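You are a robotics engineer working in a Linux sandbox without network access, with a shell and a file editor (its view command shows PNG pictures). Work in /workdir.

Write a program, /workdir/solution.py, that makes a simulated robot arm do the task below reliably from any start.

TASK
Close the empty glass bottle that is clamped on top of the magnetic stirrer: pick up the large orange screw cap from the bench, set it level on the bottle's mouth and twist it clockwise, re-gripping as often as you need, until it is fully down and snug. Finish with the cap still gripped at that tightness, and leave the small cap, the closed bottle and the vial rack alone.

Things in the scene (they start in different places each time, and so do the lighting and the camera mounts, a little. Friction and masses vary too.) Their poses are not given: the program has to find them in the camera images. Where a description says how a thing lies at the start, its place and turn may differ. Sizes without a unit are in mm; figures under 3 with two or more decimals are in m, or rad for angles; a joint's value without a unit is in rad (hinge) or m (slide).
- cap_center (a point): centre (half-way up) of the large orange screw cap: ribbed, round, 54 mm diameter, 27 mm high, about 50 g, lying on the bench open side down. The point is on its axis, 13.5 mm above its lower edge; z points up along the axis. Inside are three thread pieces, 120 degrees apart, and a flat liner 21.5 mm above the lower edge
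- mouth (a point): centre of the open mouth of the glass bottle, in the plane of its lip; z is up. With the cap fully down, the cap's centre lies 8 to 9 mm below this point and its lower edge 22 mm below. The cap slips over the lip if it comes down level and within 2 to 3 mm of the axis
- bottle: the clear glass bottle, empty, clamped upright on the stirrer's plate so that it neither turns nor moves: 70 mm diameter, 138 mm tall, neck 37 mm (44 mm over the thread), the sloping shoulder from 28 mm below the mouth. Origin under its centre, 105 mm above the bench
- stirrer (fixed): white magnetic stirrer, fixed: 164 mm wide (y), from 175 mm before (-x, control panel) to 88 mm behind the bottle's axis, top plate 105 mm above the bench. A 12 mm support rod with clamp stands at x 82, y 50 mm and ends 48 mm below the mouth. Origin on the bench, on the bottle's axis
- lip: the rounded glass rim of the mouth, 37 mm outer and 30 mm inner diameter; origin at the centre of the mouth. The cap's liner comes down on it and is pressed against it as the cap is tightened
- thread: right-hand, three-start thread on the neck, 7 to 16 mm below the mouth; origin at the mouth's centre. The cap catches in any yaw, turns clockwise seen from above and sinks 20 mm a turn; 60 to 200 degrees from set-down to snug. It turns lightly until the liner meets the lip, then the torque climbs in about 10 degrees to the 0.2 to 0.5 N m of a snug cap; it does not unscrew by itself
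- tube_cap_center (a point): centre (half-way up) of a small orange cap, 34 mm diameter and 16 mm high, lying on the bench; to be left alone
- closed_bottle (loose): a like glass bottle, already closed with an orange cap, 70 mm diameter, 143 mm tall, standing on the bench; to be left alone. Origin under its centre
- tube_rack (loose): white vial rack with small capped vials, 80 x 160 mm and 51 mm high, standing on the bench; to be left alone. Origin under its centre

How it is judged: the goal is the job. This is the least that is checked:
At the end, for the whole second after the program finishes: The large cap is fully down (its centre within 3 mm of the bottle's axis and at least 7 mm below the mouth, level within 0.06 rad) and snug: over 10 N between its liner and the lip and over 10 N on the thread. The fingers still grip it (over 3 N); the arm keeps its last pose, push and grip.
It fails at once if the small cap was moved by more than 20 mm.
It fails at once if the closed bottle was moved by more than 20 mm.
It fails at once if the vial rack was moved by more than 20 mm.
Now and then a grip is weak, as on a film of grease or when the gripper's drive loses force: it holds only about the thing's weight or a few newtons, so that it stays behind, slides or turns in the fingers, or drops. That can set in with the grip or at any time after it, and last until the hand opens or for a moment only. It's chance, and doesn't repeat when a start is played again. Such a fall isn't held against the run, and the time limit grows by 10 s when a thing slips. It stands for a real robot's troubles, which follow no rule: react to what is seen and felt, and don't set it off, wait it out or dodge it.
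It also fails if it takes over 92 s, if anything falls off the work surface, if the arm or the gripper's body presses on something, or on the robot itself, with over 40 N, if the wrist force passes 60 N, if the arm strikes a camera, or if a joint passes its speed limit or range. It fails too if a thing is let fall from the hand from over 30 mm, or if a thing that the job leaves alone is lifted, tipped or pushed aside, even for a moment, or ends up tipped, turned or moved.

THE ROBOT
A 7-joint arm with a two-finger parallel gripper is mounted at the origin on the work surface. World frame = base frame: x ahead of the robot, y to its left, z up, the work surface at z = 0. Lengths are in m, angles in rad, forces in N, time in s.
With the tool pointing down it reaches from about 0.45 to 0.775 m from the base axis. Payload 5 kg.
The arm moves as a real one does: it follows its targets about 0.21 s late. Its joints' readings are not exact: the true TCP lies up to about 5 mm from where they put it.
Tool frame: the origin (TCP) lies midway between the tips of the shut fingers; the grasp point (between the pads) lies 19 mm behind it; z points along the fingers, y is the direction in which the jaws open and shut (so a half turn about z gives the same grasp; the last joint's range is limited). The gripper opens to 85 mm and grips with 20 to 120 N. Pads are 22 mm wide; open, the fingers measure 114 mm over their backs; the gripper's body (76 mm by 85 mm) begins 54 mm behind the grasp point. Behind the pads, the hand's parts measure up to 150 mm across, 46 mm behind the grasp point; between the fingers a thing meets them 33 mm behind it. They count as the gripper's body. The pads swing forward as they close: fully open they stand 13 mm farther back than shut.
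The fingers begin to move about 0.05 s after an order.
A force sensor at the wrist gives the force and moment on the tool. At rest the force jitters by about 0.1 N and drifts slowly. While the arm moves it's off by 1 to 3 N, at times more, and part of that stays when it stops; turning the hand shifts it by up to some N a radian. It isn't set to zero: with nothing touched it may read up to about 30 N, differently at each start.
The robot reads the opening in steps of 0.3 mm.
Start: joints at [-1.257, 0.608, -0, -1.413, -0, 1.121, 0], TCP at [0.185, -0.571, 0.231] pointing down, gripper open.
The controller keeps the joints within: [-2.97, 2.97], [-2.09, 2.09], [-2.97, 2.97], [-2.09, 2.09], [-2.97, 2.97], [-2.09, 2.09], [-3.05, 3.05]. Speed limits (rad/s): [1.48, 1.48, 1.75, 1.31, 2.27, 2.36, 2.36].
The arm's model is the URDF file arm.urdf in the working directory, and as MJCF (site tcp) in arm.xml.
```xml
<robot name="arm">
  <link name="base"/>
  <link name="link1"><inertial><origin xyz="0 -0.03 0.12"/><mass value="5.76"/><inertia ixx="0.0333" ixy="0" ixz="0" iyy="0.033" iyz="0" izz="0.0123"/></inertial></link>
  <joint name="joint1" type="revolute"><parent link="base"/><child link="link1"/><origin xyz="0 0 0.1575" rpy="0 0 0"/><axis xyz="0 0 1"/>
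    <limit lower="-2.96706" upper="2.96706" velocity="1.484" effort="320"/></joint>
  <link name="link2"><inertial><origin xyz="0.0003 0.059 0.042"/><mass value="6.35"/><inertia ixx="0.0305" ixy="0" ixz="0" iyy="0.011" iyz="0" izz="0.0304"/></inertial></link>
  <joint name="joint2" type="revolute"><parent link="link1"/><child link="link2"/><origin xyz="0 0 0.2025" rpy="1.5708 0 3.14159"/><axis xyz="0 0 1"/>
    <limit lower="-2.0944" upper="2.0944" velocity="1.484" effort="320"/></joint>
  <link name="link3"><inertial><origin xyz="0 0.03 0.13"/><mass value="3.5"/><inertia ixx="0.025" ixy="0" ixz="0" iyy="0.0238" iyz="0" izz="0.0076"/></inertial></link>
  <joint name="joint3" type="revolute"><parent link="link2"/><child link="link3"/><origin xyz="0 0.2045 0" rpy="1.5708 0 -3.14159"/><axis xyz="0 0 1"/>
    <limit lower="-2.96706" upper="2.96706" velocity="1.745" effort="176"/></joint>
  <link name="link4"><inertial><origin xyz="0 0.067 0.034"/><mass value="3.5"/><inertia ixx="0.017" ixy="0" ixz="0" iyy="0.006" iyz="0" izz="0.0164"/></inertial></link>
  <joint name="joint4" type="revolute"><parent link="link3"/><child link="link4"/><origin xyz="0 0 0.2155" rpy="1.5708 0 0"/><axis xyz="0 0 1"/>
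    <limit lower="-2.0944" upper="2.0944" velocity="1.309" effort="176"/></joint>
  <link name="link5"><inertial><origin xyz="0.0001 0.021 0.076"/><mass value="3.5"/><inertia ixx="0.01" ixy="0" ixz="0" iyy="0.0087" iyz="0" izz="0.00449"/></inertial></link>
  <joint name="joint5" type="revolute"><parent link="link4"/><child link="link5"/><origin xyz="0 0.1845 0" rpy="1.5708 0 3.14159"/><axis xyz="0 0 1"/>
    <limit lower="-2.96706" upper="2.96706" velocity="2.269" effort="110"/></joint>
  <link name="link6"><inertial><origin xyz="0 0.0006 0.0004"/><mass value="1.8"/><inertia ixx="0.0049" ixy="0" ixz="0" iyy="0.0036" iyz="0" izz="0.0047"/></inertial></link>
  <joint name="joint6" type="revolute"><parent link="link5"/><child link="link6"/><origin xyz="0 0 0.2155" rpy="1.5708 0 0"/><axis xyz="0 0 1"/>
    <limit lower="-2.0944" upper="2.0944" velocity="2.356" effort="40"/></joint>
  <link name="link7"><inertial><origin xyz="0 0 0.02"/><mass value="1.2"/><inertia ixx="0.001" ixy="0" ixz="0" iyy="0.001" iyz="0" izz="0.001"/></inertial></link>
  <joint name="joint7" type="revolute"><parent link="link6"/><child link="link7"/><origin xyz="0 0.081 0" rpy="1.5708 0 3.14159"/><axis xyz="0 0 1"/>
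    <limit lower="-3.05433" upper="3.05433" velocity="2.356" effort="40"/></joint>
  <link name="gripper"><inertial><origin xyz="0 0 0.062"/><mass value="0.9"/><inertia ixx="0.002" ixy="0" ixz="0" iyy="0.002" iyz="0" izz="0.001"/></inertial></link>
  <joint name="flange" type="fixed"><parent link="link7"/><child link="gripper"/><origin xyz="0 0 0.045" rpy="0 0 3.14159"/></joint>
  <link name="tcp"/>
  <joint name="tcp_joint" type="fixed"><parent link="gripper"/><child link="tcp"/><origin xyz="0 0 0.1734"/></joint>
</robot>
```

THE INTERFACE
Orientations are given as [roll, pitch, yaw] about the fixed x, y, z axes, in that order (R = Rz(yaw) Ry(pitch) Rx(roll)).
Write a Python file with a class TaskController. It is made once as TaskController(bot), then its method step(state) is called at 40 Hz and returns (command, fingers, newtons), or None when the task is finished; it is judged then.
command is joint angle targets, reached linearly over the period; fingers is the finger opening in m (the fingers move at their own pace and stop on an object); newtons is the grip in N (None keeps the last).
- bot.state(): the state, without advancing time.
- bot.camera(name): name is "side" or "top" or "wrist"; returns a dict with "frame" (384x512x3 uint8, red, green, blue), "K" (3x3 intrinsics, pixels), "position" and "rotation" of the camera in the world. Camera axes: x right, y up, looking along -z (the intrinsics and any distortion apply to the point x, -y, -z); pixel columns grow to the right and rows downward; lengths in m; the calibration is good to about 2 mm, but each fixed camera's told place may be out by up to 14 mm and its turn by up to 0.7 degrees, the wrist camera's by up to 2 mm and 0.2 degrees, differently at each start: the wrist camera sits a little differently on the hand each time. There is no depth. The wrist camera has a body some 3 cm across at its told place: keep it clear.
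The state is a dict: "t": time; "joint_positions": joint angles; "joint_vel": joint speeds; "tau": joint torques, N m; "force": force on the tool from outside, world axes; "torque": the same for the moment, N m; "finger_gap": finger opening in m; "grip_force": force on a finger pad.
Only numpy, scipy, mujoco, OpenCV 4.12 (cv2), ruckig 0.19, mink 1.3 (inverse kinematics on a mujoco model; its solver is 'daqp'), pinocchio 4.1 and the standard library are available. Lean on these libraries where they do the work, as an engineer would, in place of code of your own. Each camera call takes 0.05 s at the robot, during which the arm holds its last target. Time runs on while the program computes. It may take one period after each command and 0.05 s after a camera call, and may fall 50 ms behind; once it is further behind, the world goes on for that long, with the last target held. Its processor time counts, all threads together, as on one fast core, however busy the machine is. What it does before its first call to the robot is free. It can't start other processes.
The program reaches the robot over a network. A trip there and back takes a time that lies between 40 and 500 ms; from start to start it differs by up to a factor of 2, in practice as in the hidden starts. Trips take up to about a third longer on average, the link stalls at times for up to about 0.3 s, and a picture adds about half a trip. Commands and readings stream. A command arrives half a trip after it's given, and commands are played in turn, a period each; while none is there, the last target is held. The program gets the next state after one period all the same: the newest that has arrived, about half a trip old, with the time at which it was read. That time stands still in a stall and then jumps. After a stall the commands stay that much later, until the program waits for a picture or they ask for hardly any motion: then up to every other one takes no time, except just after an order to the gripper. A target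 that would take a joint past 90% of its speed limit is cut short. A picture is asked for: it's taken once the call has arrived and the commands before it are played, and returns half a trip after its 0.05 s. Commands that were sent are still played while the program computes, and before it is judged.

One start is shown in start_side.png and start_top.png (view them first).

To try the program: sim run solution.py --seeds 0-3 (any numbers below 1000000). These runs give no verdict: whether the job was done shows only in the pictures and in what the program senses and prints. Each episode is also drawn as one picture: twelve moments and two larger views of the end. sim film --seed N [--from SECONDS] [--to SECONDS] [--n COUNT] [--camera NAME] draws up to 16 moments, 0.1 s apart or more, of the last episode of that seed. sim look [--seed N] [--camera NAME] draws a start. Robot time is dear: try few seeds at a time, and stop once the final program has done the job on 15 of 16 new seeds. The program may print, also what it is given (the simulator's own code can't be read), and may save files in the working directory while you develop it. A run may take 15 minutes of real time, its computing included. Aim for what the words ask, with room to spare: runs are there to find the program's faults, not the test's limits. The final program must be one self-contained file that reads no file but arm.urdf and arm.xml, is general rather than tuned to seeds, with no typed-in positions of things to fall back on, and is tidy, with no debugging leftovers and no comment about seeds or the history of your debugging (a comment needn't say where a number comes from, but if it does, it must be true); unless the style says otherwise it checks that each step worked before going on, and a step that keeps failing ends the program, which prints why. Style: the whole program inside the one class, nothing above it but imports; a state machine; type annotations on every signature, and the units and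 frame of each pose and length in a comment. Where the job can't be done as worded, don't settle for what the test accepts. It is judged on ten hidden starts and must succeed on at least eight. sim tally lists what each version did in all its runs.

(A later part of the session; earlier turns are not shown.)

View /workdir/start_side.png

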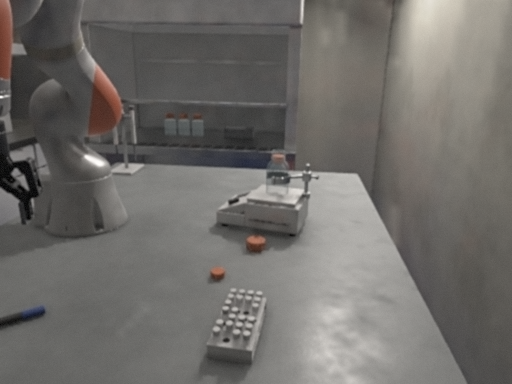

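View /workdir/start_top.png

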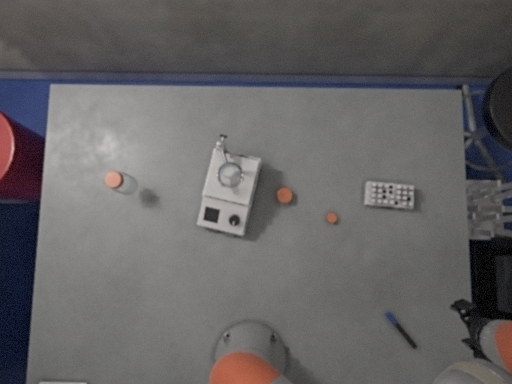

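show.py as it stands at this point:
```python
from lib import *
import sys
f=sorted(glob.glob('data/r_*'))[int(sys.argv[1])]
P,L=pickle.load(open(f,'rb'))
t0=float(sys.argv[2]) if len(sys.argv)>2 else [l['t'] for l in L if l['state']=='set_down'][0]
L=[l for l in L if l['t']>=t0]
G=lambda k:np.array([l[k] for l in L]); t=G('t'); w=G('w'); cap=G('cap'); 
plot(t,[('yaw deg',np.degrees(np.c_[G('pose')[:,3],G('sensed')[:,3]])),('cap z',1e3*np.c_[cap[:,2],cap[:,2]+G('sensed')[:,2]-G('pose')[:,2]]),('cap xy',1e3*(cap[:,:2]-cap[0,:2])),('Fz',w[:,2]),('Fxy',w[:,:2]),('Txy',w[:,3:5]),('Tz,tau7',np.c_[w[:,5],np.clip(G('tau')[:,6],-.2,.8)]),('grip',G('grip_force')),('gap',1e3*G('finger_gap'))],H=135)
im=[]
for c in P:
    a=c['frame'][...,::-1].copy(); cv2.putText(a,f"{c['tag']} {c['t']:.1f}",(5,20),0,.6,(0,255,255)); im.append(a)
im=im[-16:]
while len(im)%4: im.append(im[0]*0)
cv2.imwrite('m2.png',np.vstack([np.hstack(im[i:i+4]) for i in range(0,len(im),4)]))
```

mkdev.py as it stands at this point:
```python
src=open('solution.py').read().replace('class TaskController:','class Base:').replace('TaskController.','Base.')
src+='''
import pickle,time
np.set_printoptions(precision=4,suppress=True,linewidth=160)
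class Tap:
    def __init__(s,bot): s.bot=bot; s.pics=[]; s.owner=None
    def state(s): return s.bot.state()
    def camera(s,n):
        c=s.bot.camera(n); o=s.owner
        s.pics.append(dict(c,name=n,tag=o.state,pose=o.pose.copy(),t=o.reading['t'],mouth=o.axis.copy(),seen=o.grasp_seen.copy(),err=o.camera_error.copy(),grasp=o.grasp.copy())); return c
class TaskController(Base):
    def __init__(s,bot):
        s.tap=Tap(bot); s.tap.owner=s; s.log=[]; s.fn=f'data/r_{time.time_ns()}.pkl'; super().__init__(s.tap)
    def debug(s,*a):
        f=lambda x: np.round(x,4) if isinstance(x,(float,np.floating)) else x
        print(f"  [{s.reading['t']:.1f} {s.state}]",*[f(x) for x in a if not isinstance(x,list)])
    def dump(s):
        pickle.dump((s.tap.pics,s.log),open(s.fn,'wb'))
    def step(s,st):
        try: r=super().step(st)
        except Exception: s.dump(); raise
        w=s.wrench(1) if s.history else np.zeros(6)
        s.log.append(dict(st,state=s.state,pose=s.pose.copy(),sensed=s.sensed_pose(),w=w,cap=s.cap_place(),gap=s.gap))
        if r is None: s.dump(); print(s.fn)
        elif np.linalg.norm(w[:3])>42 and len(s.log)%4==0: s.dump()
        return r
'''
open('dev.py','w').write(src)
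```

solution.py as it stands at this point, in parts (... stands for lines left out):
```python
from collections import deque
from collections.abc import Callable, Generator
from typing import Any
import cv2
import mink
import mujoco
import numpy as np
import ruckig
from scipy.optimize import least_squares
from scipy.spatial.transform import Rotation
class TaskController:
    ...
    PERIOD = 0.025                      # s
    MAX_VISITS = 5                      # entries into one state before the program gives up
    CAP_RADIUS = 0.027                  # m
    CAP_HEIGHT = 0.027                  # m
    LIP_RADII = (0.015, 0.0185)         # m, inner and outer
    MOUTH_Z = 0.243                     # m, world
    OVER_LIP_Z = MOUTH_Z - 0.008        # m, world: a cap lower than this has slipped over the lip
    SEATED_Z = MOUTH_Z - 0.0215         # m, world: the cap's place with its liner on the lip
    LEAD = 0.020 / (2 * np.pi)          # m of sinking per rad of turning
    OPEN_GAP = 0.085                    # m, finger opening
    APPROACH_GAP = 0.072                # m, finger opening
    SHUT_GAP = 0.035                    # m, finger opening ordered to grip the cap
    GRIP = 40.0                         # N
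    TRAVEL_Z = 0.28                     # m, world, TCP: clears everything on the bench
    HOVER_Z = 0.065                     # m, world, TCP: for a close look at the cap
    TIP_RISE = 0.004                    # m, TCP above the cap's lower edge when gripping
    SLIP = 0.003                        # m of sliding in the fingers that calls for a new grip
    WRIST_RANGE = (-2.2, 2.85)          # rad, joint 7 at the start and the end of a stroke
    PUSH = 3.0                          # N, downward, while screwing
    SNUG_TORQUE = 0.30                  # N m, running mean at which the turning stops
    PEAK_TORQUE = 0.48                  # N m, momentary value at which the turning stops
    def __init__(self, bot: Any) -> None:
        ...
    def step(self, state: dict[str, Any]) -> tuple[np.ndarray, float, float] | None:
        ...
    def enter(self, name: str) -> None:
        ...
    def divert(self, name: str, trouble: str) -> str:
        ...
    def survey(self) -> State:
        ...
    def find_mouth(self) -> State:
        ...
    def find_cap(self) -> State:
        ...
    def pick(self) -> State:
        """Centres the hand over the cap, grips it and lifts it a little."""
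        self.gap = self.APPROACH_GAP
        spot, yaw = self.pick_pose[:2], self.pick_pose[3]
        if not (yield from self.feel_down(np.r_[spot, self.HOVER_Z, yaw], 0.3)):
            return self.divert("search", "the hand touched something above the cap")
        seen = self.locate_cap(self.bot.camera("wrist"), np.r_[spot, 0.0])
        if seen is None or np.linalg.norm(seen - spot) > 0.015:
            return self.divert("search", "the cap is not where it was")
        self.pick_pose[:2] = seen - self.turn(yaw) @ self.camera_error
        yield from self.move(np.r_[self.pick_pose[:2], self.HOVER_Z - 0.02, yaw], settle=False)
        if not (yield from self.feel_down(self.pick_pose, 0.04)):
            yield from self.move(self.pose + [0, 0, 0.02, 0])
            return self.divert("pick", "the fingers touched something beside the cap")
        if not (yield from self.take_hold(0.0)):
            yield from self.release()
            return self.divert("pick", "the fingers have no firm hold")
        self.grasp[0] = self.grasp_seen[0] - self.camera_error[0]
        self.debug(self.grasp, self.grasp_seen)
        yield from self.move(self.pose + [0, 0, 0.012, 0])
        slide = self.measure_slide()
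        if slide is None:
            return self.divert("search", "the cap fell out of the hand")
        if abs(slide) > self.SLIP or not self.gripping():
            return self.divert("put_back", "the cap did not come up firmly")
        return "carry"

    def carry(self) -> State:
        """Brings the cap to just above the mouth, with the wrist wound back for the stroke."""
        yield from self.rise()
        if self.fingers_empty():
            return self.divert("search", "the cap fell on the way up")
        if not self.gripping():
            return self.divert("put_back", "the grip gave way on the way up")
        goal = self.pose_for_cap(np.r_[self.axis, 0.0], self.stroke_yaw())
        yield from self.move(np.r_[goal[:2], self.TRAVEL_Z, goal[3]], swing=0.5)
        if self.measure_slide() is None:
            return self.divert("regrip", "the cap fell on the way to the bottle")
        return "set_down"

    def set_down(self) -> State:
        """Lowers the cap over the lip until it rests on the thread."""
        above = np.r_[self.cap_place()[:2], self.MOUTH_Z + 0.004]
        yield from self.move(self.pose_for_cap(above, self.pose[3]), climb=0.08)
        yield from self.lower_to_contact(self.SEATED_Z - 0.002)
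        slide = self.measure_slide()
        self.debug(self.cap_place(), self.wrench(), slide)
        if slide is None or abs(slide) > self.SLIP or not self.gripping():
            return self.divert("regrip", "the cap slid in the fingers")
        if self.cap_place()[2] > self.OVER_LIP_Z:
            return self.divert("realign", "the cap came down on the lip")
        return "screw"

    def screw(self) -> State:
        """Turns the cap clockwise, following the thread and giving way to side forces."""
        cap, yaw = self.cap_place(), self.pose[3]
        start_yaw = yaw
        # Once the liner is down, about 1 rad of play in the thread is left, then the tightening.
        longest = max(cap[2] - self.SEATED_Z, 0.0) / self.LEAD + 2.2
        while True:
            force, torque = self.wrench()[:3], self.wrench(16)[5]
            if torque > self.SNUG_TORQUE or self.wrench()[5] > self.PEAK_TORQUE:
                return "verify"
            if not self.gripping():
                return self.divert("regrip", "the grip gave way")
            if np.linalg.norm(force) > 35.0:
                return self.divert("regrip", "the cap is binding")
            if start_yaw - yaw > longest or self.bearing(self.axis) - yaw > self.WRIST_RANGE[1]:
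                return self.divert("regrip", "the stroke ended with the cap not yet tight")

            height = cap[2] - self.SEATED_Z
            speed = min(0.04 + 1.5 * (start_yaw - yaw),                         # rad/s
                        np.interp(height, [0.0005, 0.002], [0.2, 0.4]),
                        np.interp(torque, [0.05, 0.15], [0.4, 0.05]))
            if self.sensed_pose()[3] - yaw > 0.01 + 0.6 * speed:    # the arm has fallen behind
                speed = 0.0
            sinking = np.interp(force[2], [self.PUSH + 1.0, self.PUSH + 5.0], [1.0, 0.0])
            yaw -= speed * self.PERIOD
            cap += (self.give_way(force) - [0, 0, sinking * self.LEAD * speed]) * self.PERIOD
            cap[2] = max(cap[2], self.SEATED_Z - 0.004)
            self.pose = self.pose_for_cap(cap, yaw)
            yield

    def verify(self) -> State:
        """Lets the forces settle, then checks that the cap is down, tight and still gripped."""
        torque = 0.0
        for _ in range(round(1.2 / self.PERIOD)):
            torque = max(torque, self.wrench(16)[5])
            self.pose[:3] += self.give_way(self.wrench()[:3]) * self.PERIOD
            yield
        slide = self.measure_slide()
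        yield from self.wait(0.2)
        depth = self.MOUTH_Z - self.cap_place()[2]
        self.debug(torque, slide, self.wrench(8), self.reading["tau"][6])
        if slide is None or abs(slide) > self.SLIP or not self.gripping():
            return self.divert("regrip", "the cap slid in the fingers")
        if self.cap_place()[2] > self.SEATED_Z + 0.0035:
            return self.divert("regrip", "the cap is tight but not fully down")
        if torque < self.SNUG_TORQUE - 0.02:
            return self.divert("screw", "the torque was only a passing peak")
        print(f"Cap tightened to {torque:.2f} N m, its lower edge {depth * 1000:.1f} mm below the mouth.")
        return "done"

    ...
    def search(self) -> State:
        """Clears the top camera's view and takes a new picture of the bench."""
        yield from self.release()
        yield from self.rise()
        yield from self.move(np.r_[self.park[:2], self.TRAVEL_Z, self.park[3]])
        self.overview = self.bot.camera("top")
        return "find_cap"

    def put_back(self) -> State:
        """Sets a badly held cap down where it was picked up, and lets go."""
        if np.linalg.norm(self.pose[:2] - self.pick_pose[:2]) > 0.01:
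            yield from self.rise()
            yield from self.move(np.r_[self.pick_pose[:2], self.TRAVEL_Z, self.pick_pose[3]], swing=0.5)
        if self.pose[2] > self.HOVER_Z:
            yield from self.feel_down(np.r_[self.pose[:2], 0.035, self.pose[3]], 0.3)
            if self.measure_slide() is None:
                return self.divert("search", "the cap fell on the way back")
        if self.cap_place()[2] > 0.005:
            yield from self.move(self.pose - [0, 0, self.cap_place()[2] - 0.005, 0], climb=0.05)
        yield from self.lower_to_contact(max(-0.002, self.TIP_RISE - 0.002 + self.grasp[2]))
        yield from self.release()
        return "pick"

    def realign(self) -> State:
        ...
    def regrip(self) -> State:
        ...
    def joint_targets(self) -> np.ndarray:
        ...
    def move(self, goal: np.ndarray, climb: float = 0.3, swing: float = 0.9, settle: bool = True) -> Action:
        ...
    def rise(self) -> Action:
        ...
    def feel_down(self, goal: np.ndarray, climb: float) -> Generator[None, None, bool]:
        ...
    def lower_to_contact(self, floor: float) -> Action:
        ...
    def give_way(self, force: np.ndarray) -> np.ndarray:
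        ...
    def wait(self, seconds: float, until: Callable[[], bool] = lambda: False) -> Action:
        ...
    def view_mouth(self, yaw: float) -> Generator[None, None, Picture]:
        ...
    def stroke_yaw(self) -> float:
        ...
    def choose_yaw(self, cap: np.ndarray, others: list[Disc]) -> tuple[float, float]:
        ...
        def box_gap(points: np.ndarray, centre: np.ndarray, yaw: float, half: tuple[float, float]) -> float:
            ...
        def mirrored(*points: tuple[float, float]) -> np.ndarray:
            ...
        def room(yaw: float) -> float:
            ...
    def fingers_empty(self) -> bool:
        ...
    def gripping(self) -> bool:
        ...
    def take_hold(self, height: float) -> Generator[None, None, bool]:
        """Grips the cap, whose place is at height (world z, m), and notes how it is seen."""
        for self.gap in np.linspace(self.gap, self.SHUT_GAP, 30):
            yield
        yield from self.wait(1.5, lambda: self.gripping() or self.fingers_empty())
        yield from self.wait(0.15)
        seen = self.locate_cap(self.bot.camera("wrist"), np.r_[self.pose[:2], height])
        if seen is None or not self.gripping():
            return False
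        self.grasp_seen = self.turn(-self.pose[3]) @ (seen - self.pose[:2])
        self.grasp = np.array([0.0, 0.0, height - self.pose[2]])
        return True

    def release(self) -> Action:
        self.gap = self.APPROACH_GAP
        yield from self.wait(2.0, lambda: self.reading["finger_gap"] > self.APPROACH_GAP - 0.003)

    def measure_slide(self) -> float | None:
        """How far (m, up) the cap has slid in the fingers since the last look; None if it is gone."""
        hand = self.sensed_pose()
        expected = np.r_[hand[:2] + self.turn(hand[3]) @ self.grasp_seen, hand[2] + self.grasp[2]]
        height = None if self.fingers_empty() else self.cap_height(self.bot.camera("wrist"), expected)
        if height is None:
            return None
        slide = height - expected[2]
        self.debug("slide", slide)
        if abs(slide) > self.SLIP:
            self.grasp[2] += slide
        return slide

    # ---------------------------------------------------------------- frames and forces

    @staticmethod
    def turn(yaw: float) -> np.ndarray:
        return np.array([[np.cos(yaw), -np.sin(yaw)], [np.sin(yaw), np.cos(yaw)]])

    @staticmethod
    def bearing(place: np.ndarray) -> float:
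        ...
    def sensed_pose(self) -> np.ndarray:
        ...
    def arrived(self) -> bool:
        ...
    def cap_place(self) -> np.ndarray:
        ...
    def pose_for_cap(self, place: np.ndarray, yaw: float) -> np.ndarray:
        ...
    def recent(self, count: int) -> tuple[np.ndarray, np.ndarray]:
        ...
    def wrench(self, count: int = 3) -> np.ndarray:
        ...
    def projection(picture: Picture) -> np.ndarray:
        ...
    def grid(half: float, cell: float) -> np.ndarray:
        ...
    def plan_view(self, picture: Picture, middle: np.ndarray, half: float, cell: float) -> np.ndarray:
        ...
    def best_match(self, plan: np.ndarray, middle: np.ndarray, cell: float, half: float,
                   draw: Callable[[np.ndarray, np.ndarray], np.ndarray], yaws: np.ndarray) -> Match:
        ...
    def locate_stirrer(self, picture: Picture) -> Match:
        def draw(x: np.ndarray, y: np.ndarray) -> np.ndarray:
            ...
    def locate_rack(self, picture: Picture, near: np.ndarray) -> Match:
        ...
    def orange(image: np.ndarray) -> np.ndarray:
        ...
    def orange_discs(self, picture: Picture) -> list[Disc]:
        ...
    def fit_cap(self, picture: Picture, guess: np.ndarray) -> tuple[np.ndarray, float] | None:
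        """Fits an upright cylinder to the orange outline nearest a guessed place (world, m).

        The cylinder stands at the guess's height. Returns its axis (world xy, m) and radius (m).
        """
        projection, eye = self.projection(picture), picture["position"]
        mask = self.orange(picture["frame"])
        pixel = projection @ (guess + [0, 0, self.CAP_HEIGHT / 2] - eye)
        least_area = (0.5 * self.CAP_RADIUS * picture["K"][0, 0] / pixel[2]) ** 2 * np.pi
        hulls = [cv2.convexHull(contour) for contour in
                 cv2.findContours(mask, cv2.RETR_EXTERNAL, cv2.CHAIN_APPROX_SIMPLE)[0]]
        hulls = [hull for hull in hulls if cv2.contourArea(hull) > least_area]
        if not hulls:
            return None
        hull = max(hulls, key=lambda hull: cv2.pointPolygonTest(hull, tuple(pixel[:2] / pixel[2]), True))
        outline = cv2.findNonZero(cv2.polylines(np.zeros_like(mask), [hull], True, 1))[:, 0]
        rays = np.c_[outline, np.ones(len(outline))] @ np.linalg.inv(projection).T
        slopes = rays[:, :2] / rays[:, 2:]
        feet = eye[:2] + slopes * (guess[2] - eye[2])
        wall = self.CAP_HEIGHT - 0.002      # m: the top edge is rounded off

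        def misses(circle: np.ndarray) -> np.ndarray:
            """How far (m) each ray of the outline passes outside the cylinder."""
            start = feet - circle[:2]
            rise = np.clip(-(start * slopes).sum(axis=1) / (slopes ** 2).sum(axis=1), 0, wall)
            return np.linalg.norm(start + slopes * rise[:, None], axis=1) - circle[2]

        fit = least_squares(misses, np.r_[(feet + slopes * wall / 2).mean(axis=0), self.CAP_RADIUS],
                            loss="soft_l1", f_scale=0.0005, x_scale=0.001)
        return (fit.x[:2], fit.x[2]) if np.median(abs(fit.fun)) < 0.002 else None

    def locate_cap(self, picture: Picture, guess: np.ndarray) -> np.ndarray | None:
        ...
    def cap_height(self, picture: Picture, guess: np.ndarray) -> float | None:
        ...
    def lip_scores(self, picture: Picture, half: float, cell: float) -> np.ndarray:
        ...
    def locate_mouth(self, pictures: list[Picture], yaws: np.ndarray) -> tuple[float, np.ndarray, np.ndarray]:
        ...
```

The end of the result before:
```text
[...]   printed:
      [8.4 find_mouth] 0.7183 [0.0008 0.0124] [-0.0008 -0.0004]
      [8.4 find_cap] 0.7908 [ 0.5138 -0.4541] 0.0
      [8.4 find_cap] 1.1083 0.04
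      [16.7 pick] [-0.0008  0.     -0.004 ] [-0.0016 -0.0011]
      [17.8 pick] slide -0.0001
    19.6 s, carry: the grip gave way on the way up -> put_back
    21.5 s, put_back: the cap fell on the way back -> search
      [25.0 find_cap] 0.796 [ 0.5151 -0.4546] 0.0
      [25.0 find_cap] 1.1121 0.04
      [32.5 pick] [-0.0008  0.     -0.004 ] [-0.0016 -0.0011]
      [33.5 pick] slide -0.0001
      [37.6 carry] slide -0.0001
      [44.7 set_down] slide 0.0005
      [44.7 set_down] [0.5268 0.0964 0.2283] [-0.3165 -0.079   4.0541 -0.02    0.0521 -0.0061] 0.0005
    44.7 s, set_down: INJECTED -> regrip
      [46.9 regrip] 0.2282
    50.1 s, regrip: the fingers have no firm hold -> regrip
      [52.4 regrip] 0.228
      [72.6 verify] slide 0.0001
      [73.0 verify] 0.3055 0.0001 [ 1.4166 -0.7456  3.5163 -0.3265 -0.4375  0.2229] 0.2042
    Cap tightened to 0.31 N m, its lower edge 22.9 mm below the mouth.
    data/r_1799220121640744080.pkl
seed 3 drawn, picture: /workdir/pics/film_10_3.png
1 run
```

```bash
cd /workdir; python show.py -1 44
```

View /workdir/m1.png

View /workdir/m2.png

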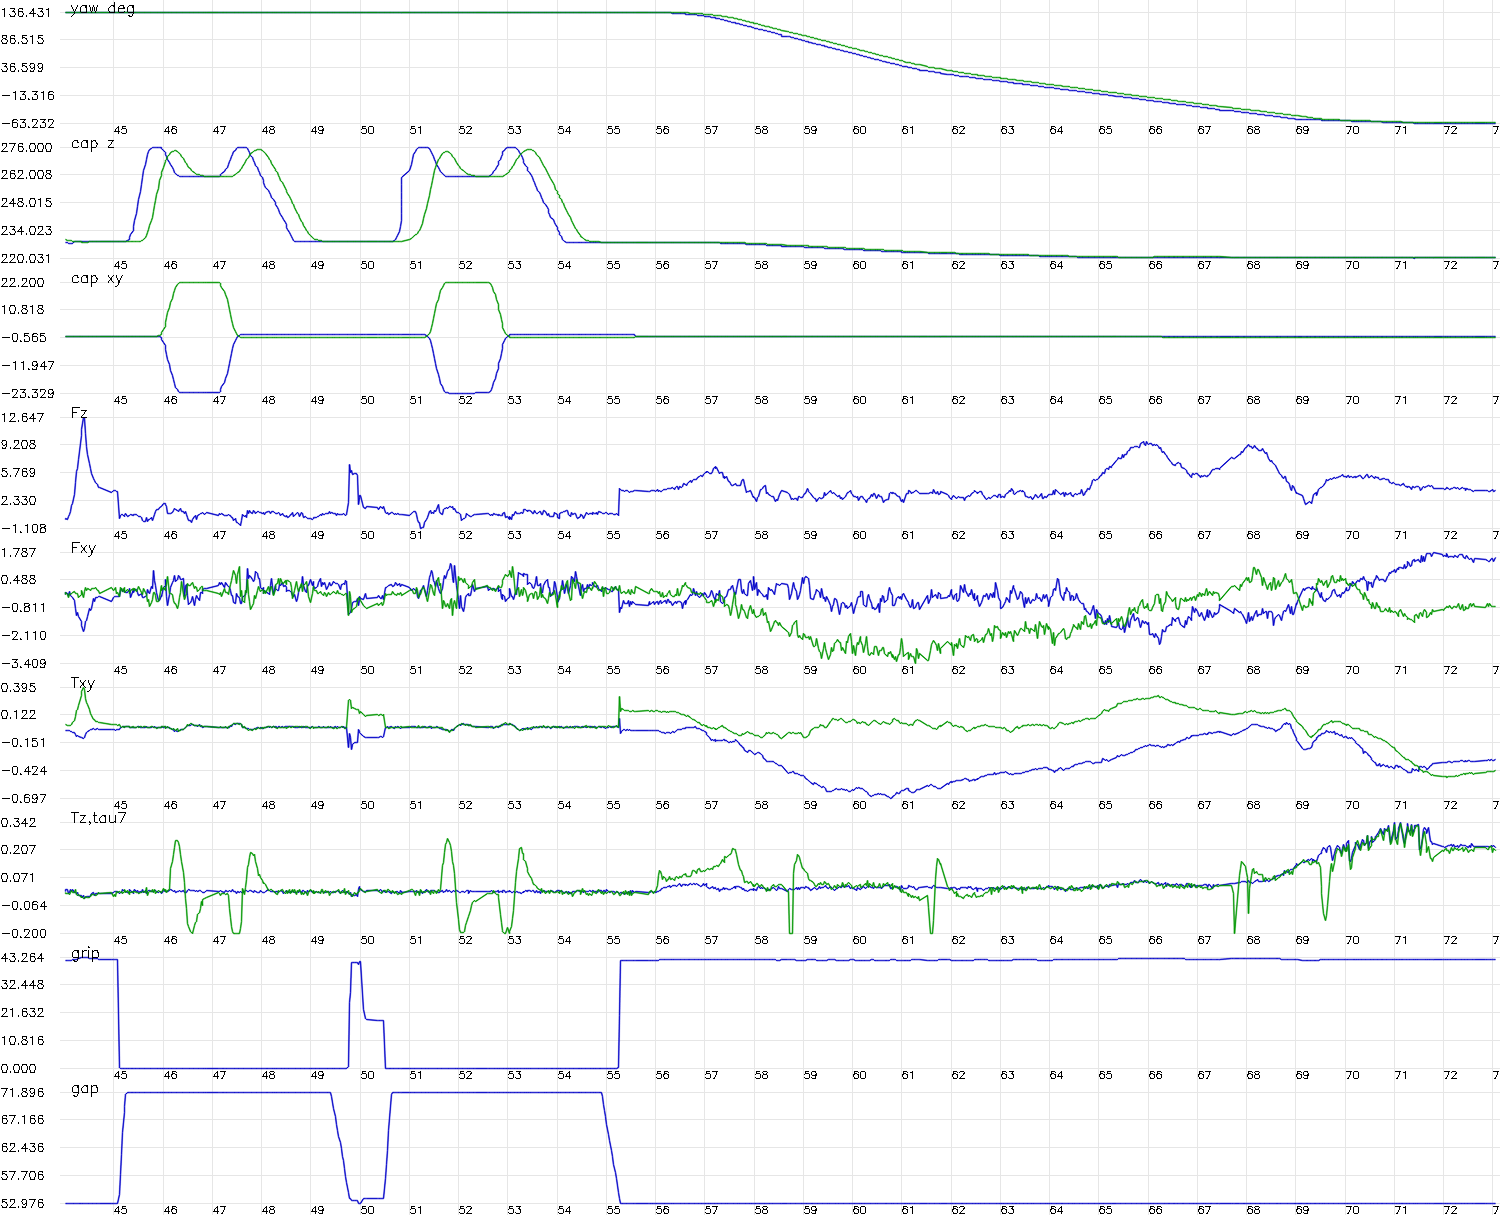

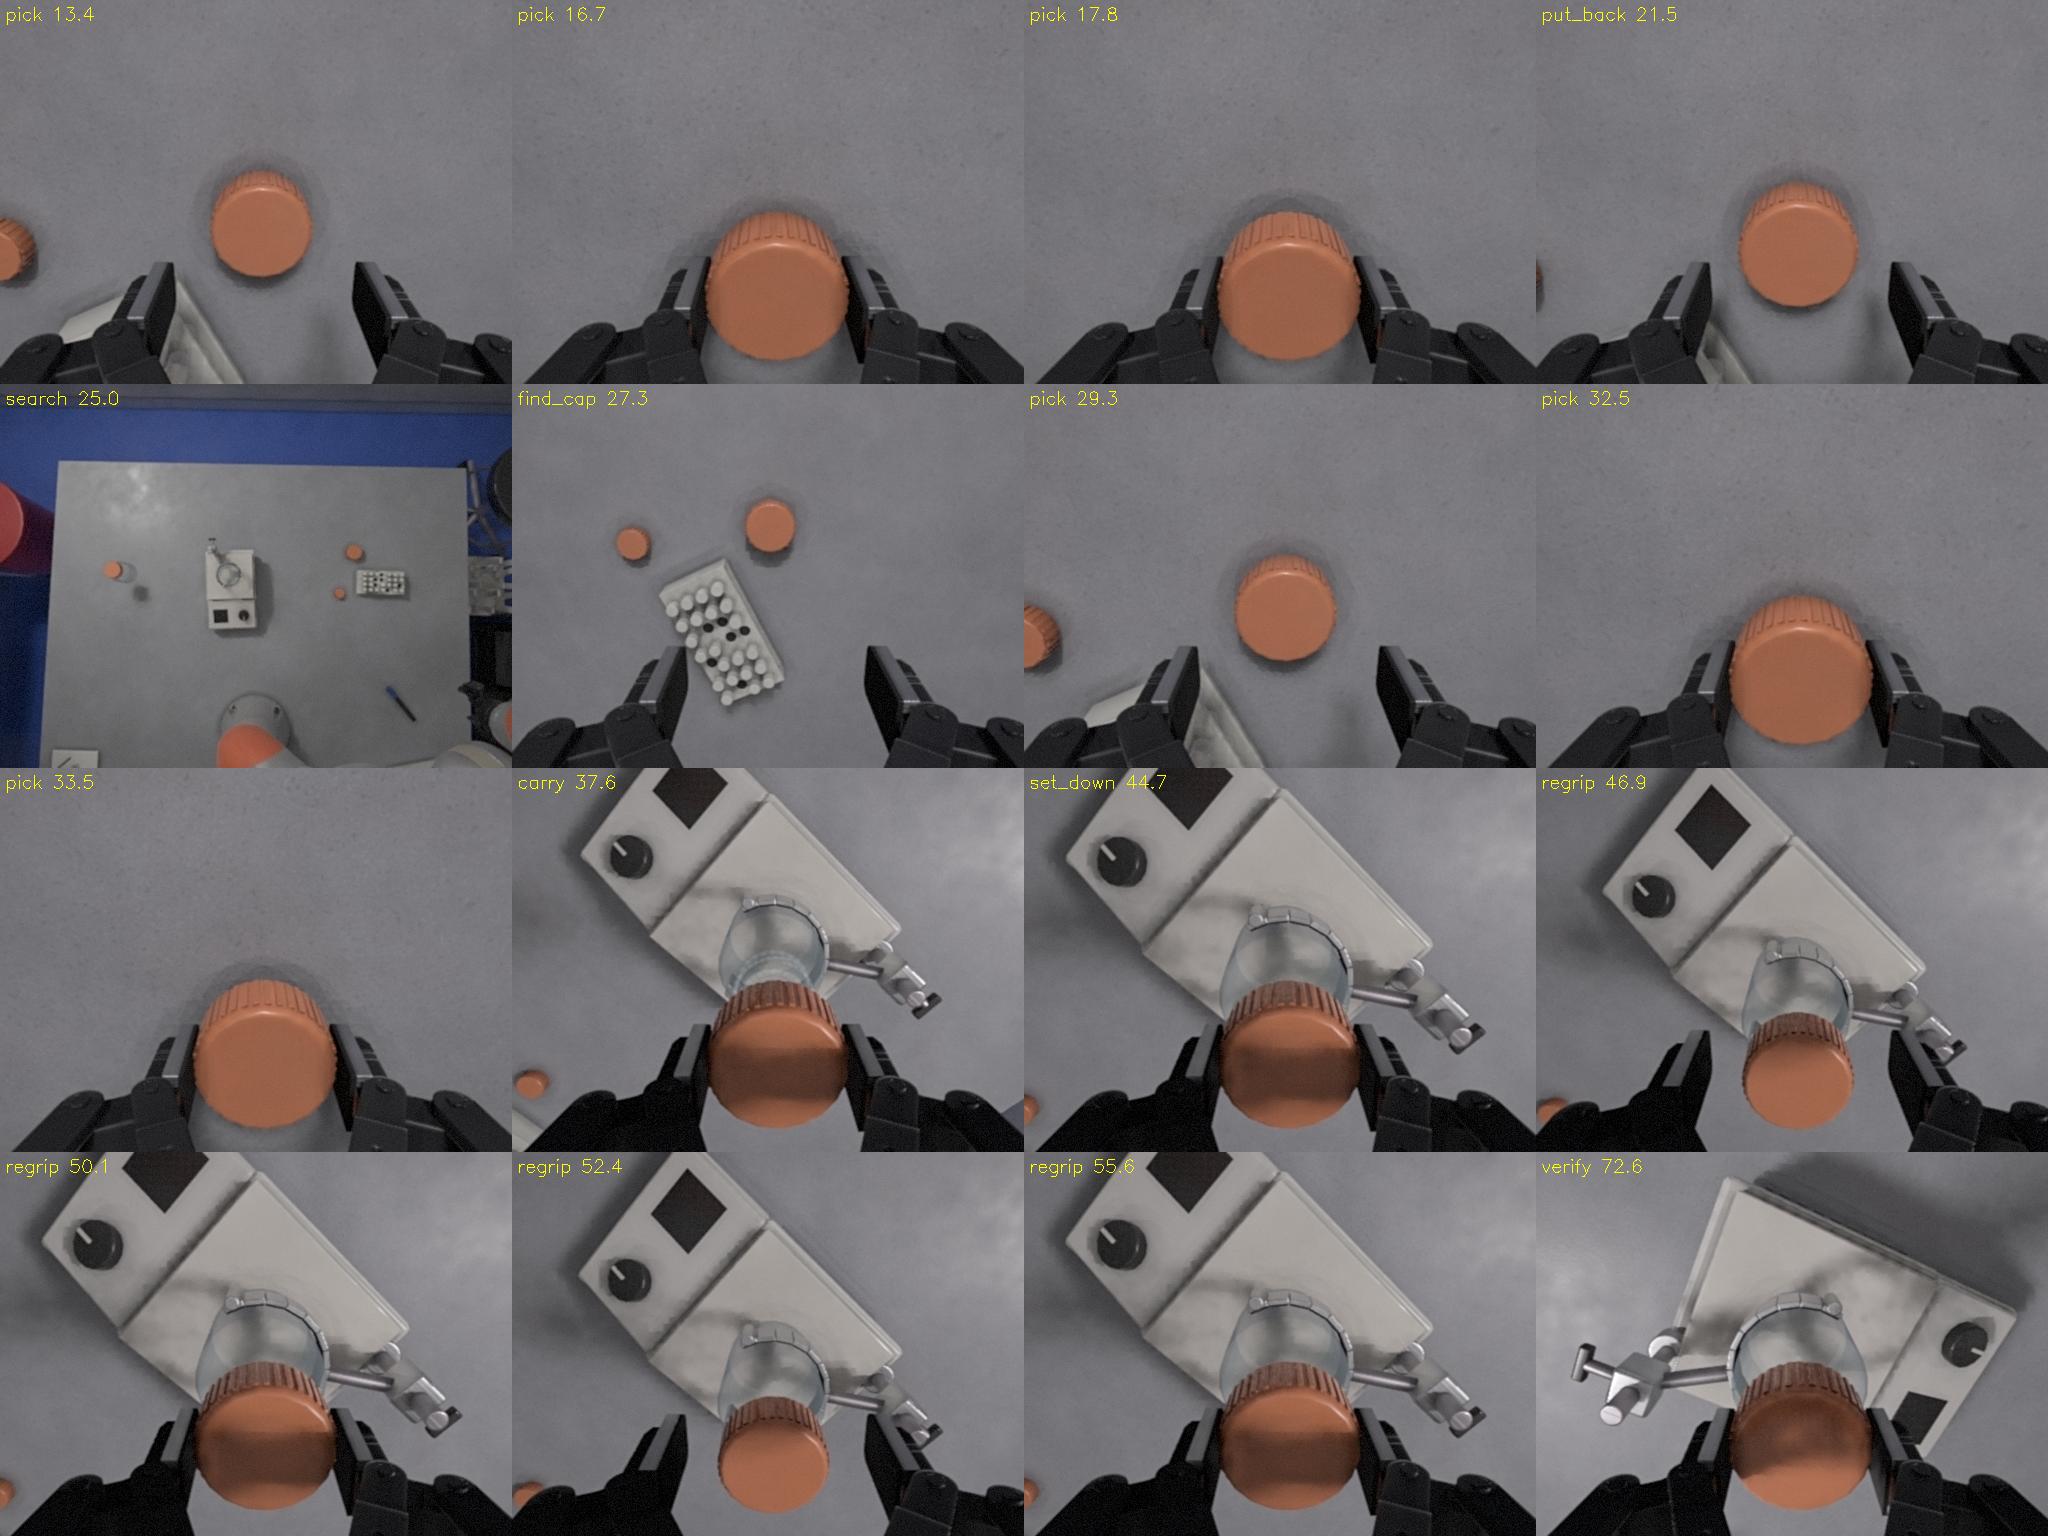

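```bash
cd /workdir; python - <<'E'
s=open('solution.py').read()
def rep(a,b):
    global s
    assert s.count(a)==1,a
    s=s.replace(a,b)
def between(a,b,new):
    global s
    i=s.index(a); j=s.index(b,i) if b else len(s)
    s=s[:i]+new+s[j:]
rep("""        slide = self.measure_slide()
        if slide is None:
            return self.divert("search", "the cap fell out of the hand")
        if abs(slide) > self.SLIP or not self.gripping():
""","""        if self.fingers_empty():
            return self.divert("search", "the cap fell out of the hand")
        if not self.held_well():
""")
rep("""        if self.measure_slide() is None:
            return self.divert("regrip", "the cap fell on the way to the bottle")
""","""        if self.fingers_empty():
            return self.divert("regrip", "the cap fell on the way to the bottle")
        if not self.update_grasp():
            return self.divert("put_back", "the cap has shifted badly in the fingers")
""")
rep("""        slide = self.measure_slide()
        self.debug(self.cap_place(), self.wrench(), slide)
        if slide is None or abs(slide) > self.SLIP or not self.gripping():
""","""        self.debug(self.cap_place(), self.wrench())
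        if not self.held_well():
""")
between("        slide = self.measure_slide()\n        yield from self.wait(0.2)","        if torque < self.SNUG",
"""        if not self.held_well():
            return self.divert("regrip", "the cap slid in the fingers")
        yield from self.wait(0.2)
        self.debug(torque, self.wrench(8), self.reading["tau"][6])
        if not self.gripping():
            return self.divert("regrip", "the grip gave way")
        depth = self.MOUTH_Z - self.cap_place()[2]
        # After a regrip the cap's height comes from the camera, and is less sure.
        if self.cap_place()[2] > self.SEATED_Z + (0.005 if self.visits["regrip"] else 0.0025):
            return self.divert("regrip", "the cap is tight but not fully down")
""")
between("        if self.pose[2] > self.HOVER_Z:","        yield from self.release()\n        return \"pick\"",
"""        if self.pose[2] > self.HOVER_Z:
            yield from self.feel_down(np.r_[self.pose[:2], 0.035, self.pose[3]], 0.3)
        if self.fingers_empty():
            return self.divert("search", "the cap fell on the way back")
        if self.update_grasp() and self.cap_place()[2] > 0.005:
            yield from self.move(self.pose - [0, 0, self.cap_place()[2] - 0.005, 0], climb=0.05)
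        yield from self.lower_to_contact(-0.002)
""")
between("    def measure_slide","    # ---------------------------------------------------------------- frames",
'''    def update_grasp(self) -> bool:
        """Looks how far the cap has slid along the fingers; False if it is not recognised."""
        hand = self.sensed_pose()
        expected = np.r_[hand[:2] + self.turn(hand[3]) @ self.grasp_seen, hand[2] + self.grasp[2]]
        height = self.cap_height(self.bot.camera("wrist"), expected)
        if height is None:
            return False
        self.debug("slide", height - expected[2])
        if abs(height - expected[2]) > self.SLIP:
            self.grasp[2] = height - hand[2]
        return True

    def held_well(self) -> bool:
        """Whether the grip is firm and the cap is still where it was gripped."""
        return self.update_grasp() and abs(self.grasp[2] + self.TIP_RISE) < self.SLIP and self.gripping()

''')
rep("""        for self.gap in np.linspace(self.gap, self.SHUT_GAP, 30):
            yield
""","""        while self.gap > self.SHUT_GAP:
            self.gap -= 0.05 * self.PERIOD      # slowly: the pads press the cap down as they close
            yield
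""")
rep("wall = self.CAP_HEIGHT - 0.002 ","wall = self.CAP_HEIGHT - 0.001 ")
rep("np.interp(height, [0.0005, 0.002], [0.2, 0.4])","np.interp(height, [0.0015, 0.0035], [0.2, 0.4])")
rep("self.SEATED_Z - 0.004)","self.SEATED_Z - 0.006)")
rep("        start_yaw = yaw\n","        start_yaw = yaw\n        strained = 0.0      # rad turned against a resistance\n")
rep("""            if start_yaw - yaw > longest""","""            if strained > 0.5:
                return self.divert("regrip", "the torque has stopped climbing, so the fingers slip")
            if start_yaw - yaw > longest""")
rep("            yaw -= speed * self.PERIOD\n","            yaw -= speed * self.PERIOD\n            strained += speed * self.PERIOD * (torque > 0.12)\n")
open('solution.py','w').write(s)
E
python mkdev.py; sim run dev.py --seeds 20-25
```

```text
seed 20: ran (49.79 s, 0.14 s of it while the program computed)
  peaks (forces smoothed over 0.04 s; joint_speed as a share of its limit): {'wrist_N': 11.59, 'joint_speed': 0.76}
  printed:
      [8.6 find_mouth] 0.8395 [0.0036 0.0108] [-0.0008 -0.0004]
      [8.6 find_cap] 0.8046 [ 0.5137 -0.4573] 0.1
      [8.6 find_cap] 1.3244 0.04
      [16.6 pick] [-0.0004  0.     -0.004 ] [-0.0012 -0.0012]
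      [17.7 pick] slide -0.0001
      [21.8 carry] slide -0.0006
      [29.1 set_down] [0.5416 0.1268 0.2287] [-0.8083  0.1526  5.0919 -0.0232  0.1542 -0.0041]
      [29.1 set_down] slide 0.0002
      [47.9 verify] slide 0.0001
      [48.4 verify] 0.3895 [-0.1889 -1.2649  3.2047 -0.1937 -0.1442  0.3728] 0.3754
    Cap tightened to 0.39 N m, its lower edge 22.2 mm below the mouth.
    data/r_1799220326864631817.pkl
seed 21: ran (46.33 s, 0.14 s of it while the program computed)
  peaks (forces smoothed over 0.04 s; joint_speed as a share of its limit): {'wrist_N': 13.52, 'joint_speed': 0.76}
  printed:
      [9.0 find_mouth] 0.759 [-0.012  -0.0124] [ 0.     -0.0008]
      [9.0 find_cap] 0.4986 [ 0.4716 -0.1498] 1.8
      [9.0 find_cap] 2.282 0.04
      [17.3 pick] [-0.0003  0.     -0.004 ] [-0.0003 -0.0009]
      [18.5 pick] slide -0.0002
      [22.5 carry] slide 0.0001
      [30.8 set_down] [0.582  0.1476 0.2258] [ 0.0296 -0.4315  5.2441 -0.0195  0.0403 -0.014 ]
      [30.8 set_down] slide 0.0005
      [44.3 verify] slide -0.0003
      [44.9 verify] 0.3051 [ 1.5649 -0.5903  3.1632  0.0513 -0.2879  0.2121] 0.1977
    Cap tightened to 0.31 N m, its lower edge 21.7 mm below the mouth.
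    data/r_1799220326862849176.pkl
seed 22: ran (47.24 s, 0.15 s of it while the program computed)
  peaks (forces smoothed over 0.04 s; joint_speed as a share of its limit): {'wrist_N': 17.39, 'joint_speed': 0.76}
  printed:
      [8.6 find_mouth] 0.8543 [0.0032 0.0028] [ 0.     -0.0008]
      [8.6 find_cap] 0.6798 [0.4003 0.0661] 0.1
      [8.6 find_cap] 0.905 0.04
      [16.5 pick] [-0.0002  0.     -0.004 ] [-0.0002 -0.0011]
      [17.5 pick] slide -0.0001
      [21.1 carry] slide 0.0002
      [28.3 set_down] [0.5492 0.0908 0.2283] [ 0.1545 -0.2861  5.0921 -0.0448 -0.0242 -0.0256]
      [28.3 set_down] slide 0.0006
      [45.3 verify] slide 0.0002
      [45.5 verify] 0.4106 [-1.8643 -0.8707  2.9153 -0.0873  0.148   0.3766] 0.3793
    Cap tightened to 0.41 N m, its lower edge 21.6 mm below the mouth.
    data/r_1799220326863554486.pkl
seed 23: ran (48.05 s, 0.13 s of it while the program computed)
  peaks (forces smoothed over 0.04 s; joint_speed as a share of its limit): {'wrist_N': 11.7, 'joint_speed': 0.76}
  printed:
      [8.8 find_mouth] 0.6537 [-0.0028  0.0128] [-0.002  -0.0012]
      [8.8 find_cap] 0.7926 [ 0.5486 -0.4104] 0.0
      [8.8 find_cap] 2.3065 0.04
      [17.2 pick] [-0.0006  0.     -0.004 ] [-0.0026 -0.0012]
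      [18.4 pick] slide -0.0004
      [22.3 carry] slide -0.0008
      [31.5 set_down] [0.5752 0.1528 0.2237] [-0.2591 -0.0001  5.0424 -0.0402  0.0333 -0.0252]
      [31.5 set_down] slide 0.0001
      [46.1 verify] slide -0.0005
      [46.6 verify] 0.384 [ 0.2389  1.9827  2.857   0.5051 -0.132   0.1037] 0.1158
    Cap tightened to 0.38 N m, its lower edge 22.2 mm below the mouth.
    data/r_1799220326863553866.pkl
seed 24: ran (54.83 s, 0.14 s of it while the program computed)
  peaks (forces smoothed over 0.04 s; joint_speed as a share of its limit): {'wrist_N': 12.92, 'joint_speed': 0.76}
  printed:
      [8.8 find_mouth] 0.6088 [ 0.0112 -0.0172] [0.0028 0.    ]
    8.8 s, find_mouth: the pictures were taken too far off the axis -> find_mouth
      [17.7 find_mouth] 0.6115 [0.0004 0.    ] [0.0028 0.0004]
      [17.7 find_cap] 0.6274 [0.3893 0.1049] 0.0
      [17.7 find_cap] 2.3661 0.04
      [25.8 pick] [-0.0001  0.     -0.004 ] [0.0027 0.0006]
      [26.9 pick] slide -0.0003
      [30.7 carry] slide -0.0008
      [38.9 set_down] [0.5456 0.1188 0.226 ] [-0.7108 -0.1393  4.8197  0.0123  0.1323 -0.0118]
      [38.9 set_down] slide -0.0002
      [52.8 verify] slide 0.0003
      [53.4 verify] 0.3091 [ 0.5363 -0.6175  3.3597 -0.139  -0.2225  0.225 ] 0.2461
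    Cap tightened to 0.31 N m, its lower edge 22.0 mm below the mouth.
    data/r_1799220381961685996.pkl
seed 25: ran (47.0 s, 0.14 s of it while the program computed)
  peaks (forces smoothed over 0.04 s; joint_speed as a share of its limit): {'wrist_N': 14.31, 'joint_speed': 0.76}
  printed:
      [8.7 find_mouth] 0.6559 [0.0108 0.006 ] [-0.0008  0.0004]
      [8.7 find_cap] 0.5134 [ 0.6029 -0.1915] 1.1
      [8.7 find_cap] 2.2987 0.04
      [16.6 pick] [-0.0004  0.     -0.004 ] [-0.0012  0.0003]
      [17.8 pick] slide -0.0006
      [21.4 carry] slide -0.0009
      [30.2 set_down] [0.5328 0.062  0.2239] [-0.8603 -0.2581  5.9147 -0.0271  0.1754 -0.0106]
      [30.2 set_down] slide -0.0001
      [45.1 verify] slide -0.0006
      [45.5 verify] 0.4256 [ 1.5815  0.4802  3.5017  0.1288 -0.2786  0.4105] 0.41
    Cap tightened to 0.43 N m, its lower edge 22.5 mm below the mouth.
    data/r_1799220383945277954.pkl
seed 20 drawn, picture: /workdir/pics/film_16_20.png
seed 21 drawn, picture: /workdir/pics/film_16_21.png
seed 22 drawn, picture: /workdir/pics/film_16_22.png
seed 23 drawn, picture: /workdir/pics/film_16_23.png
seed 24 drawn, picture: /workdir/pics/film_16_24.png
seed 25 drawn, picture: /workdir/pics/film_16_25.png
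6 run
```

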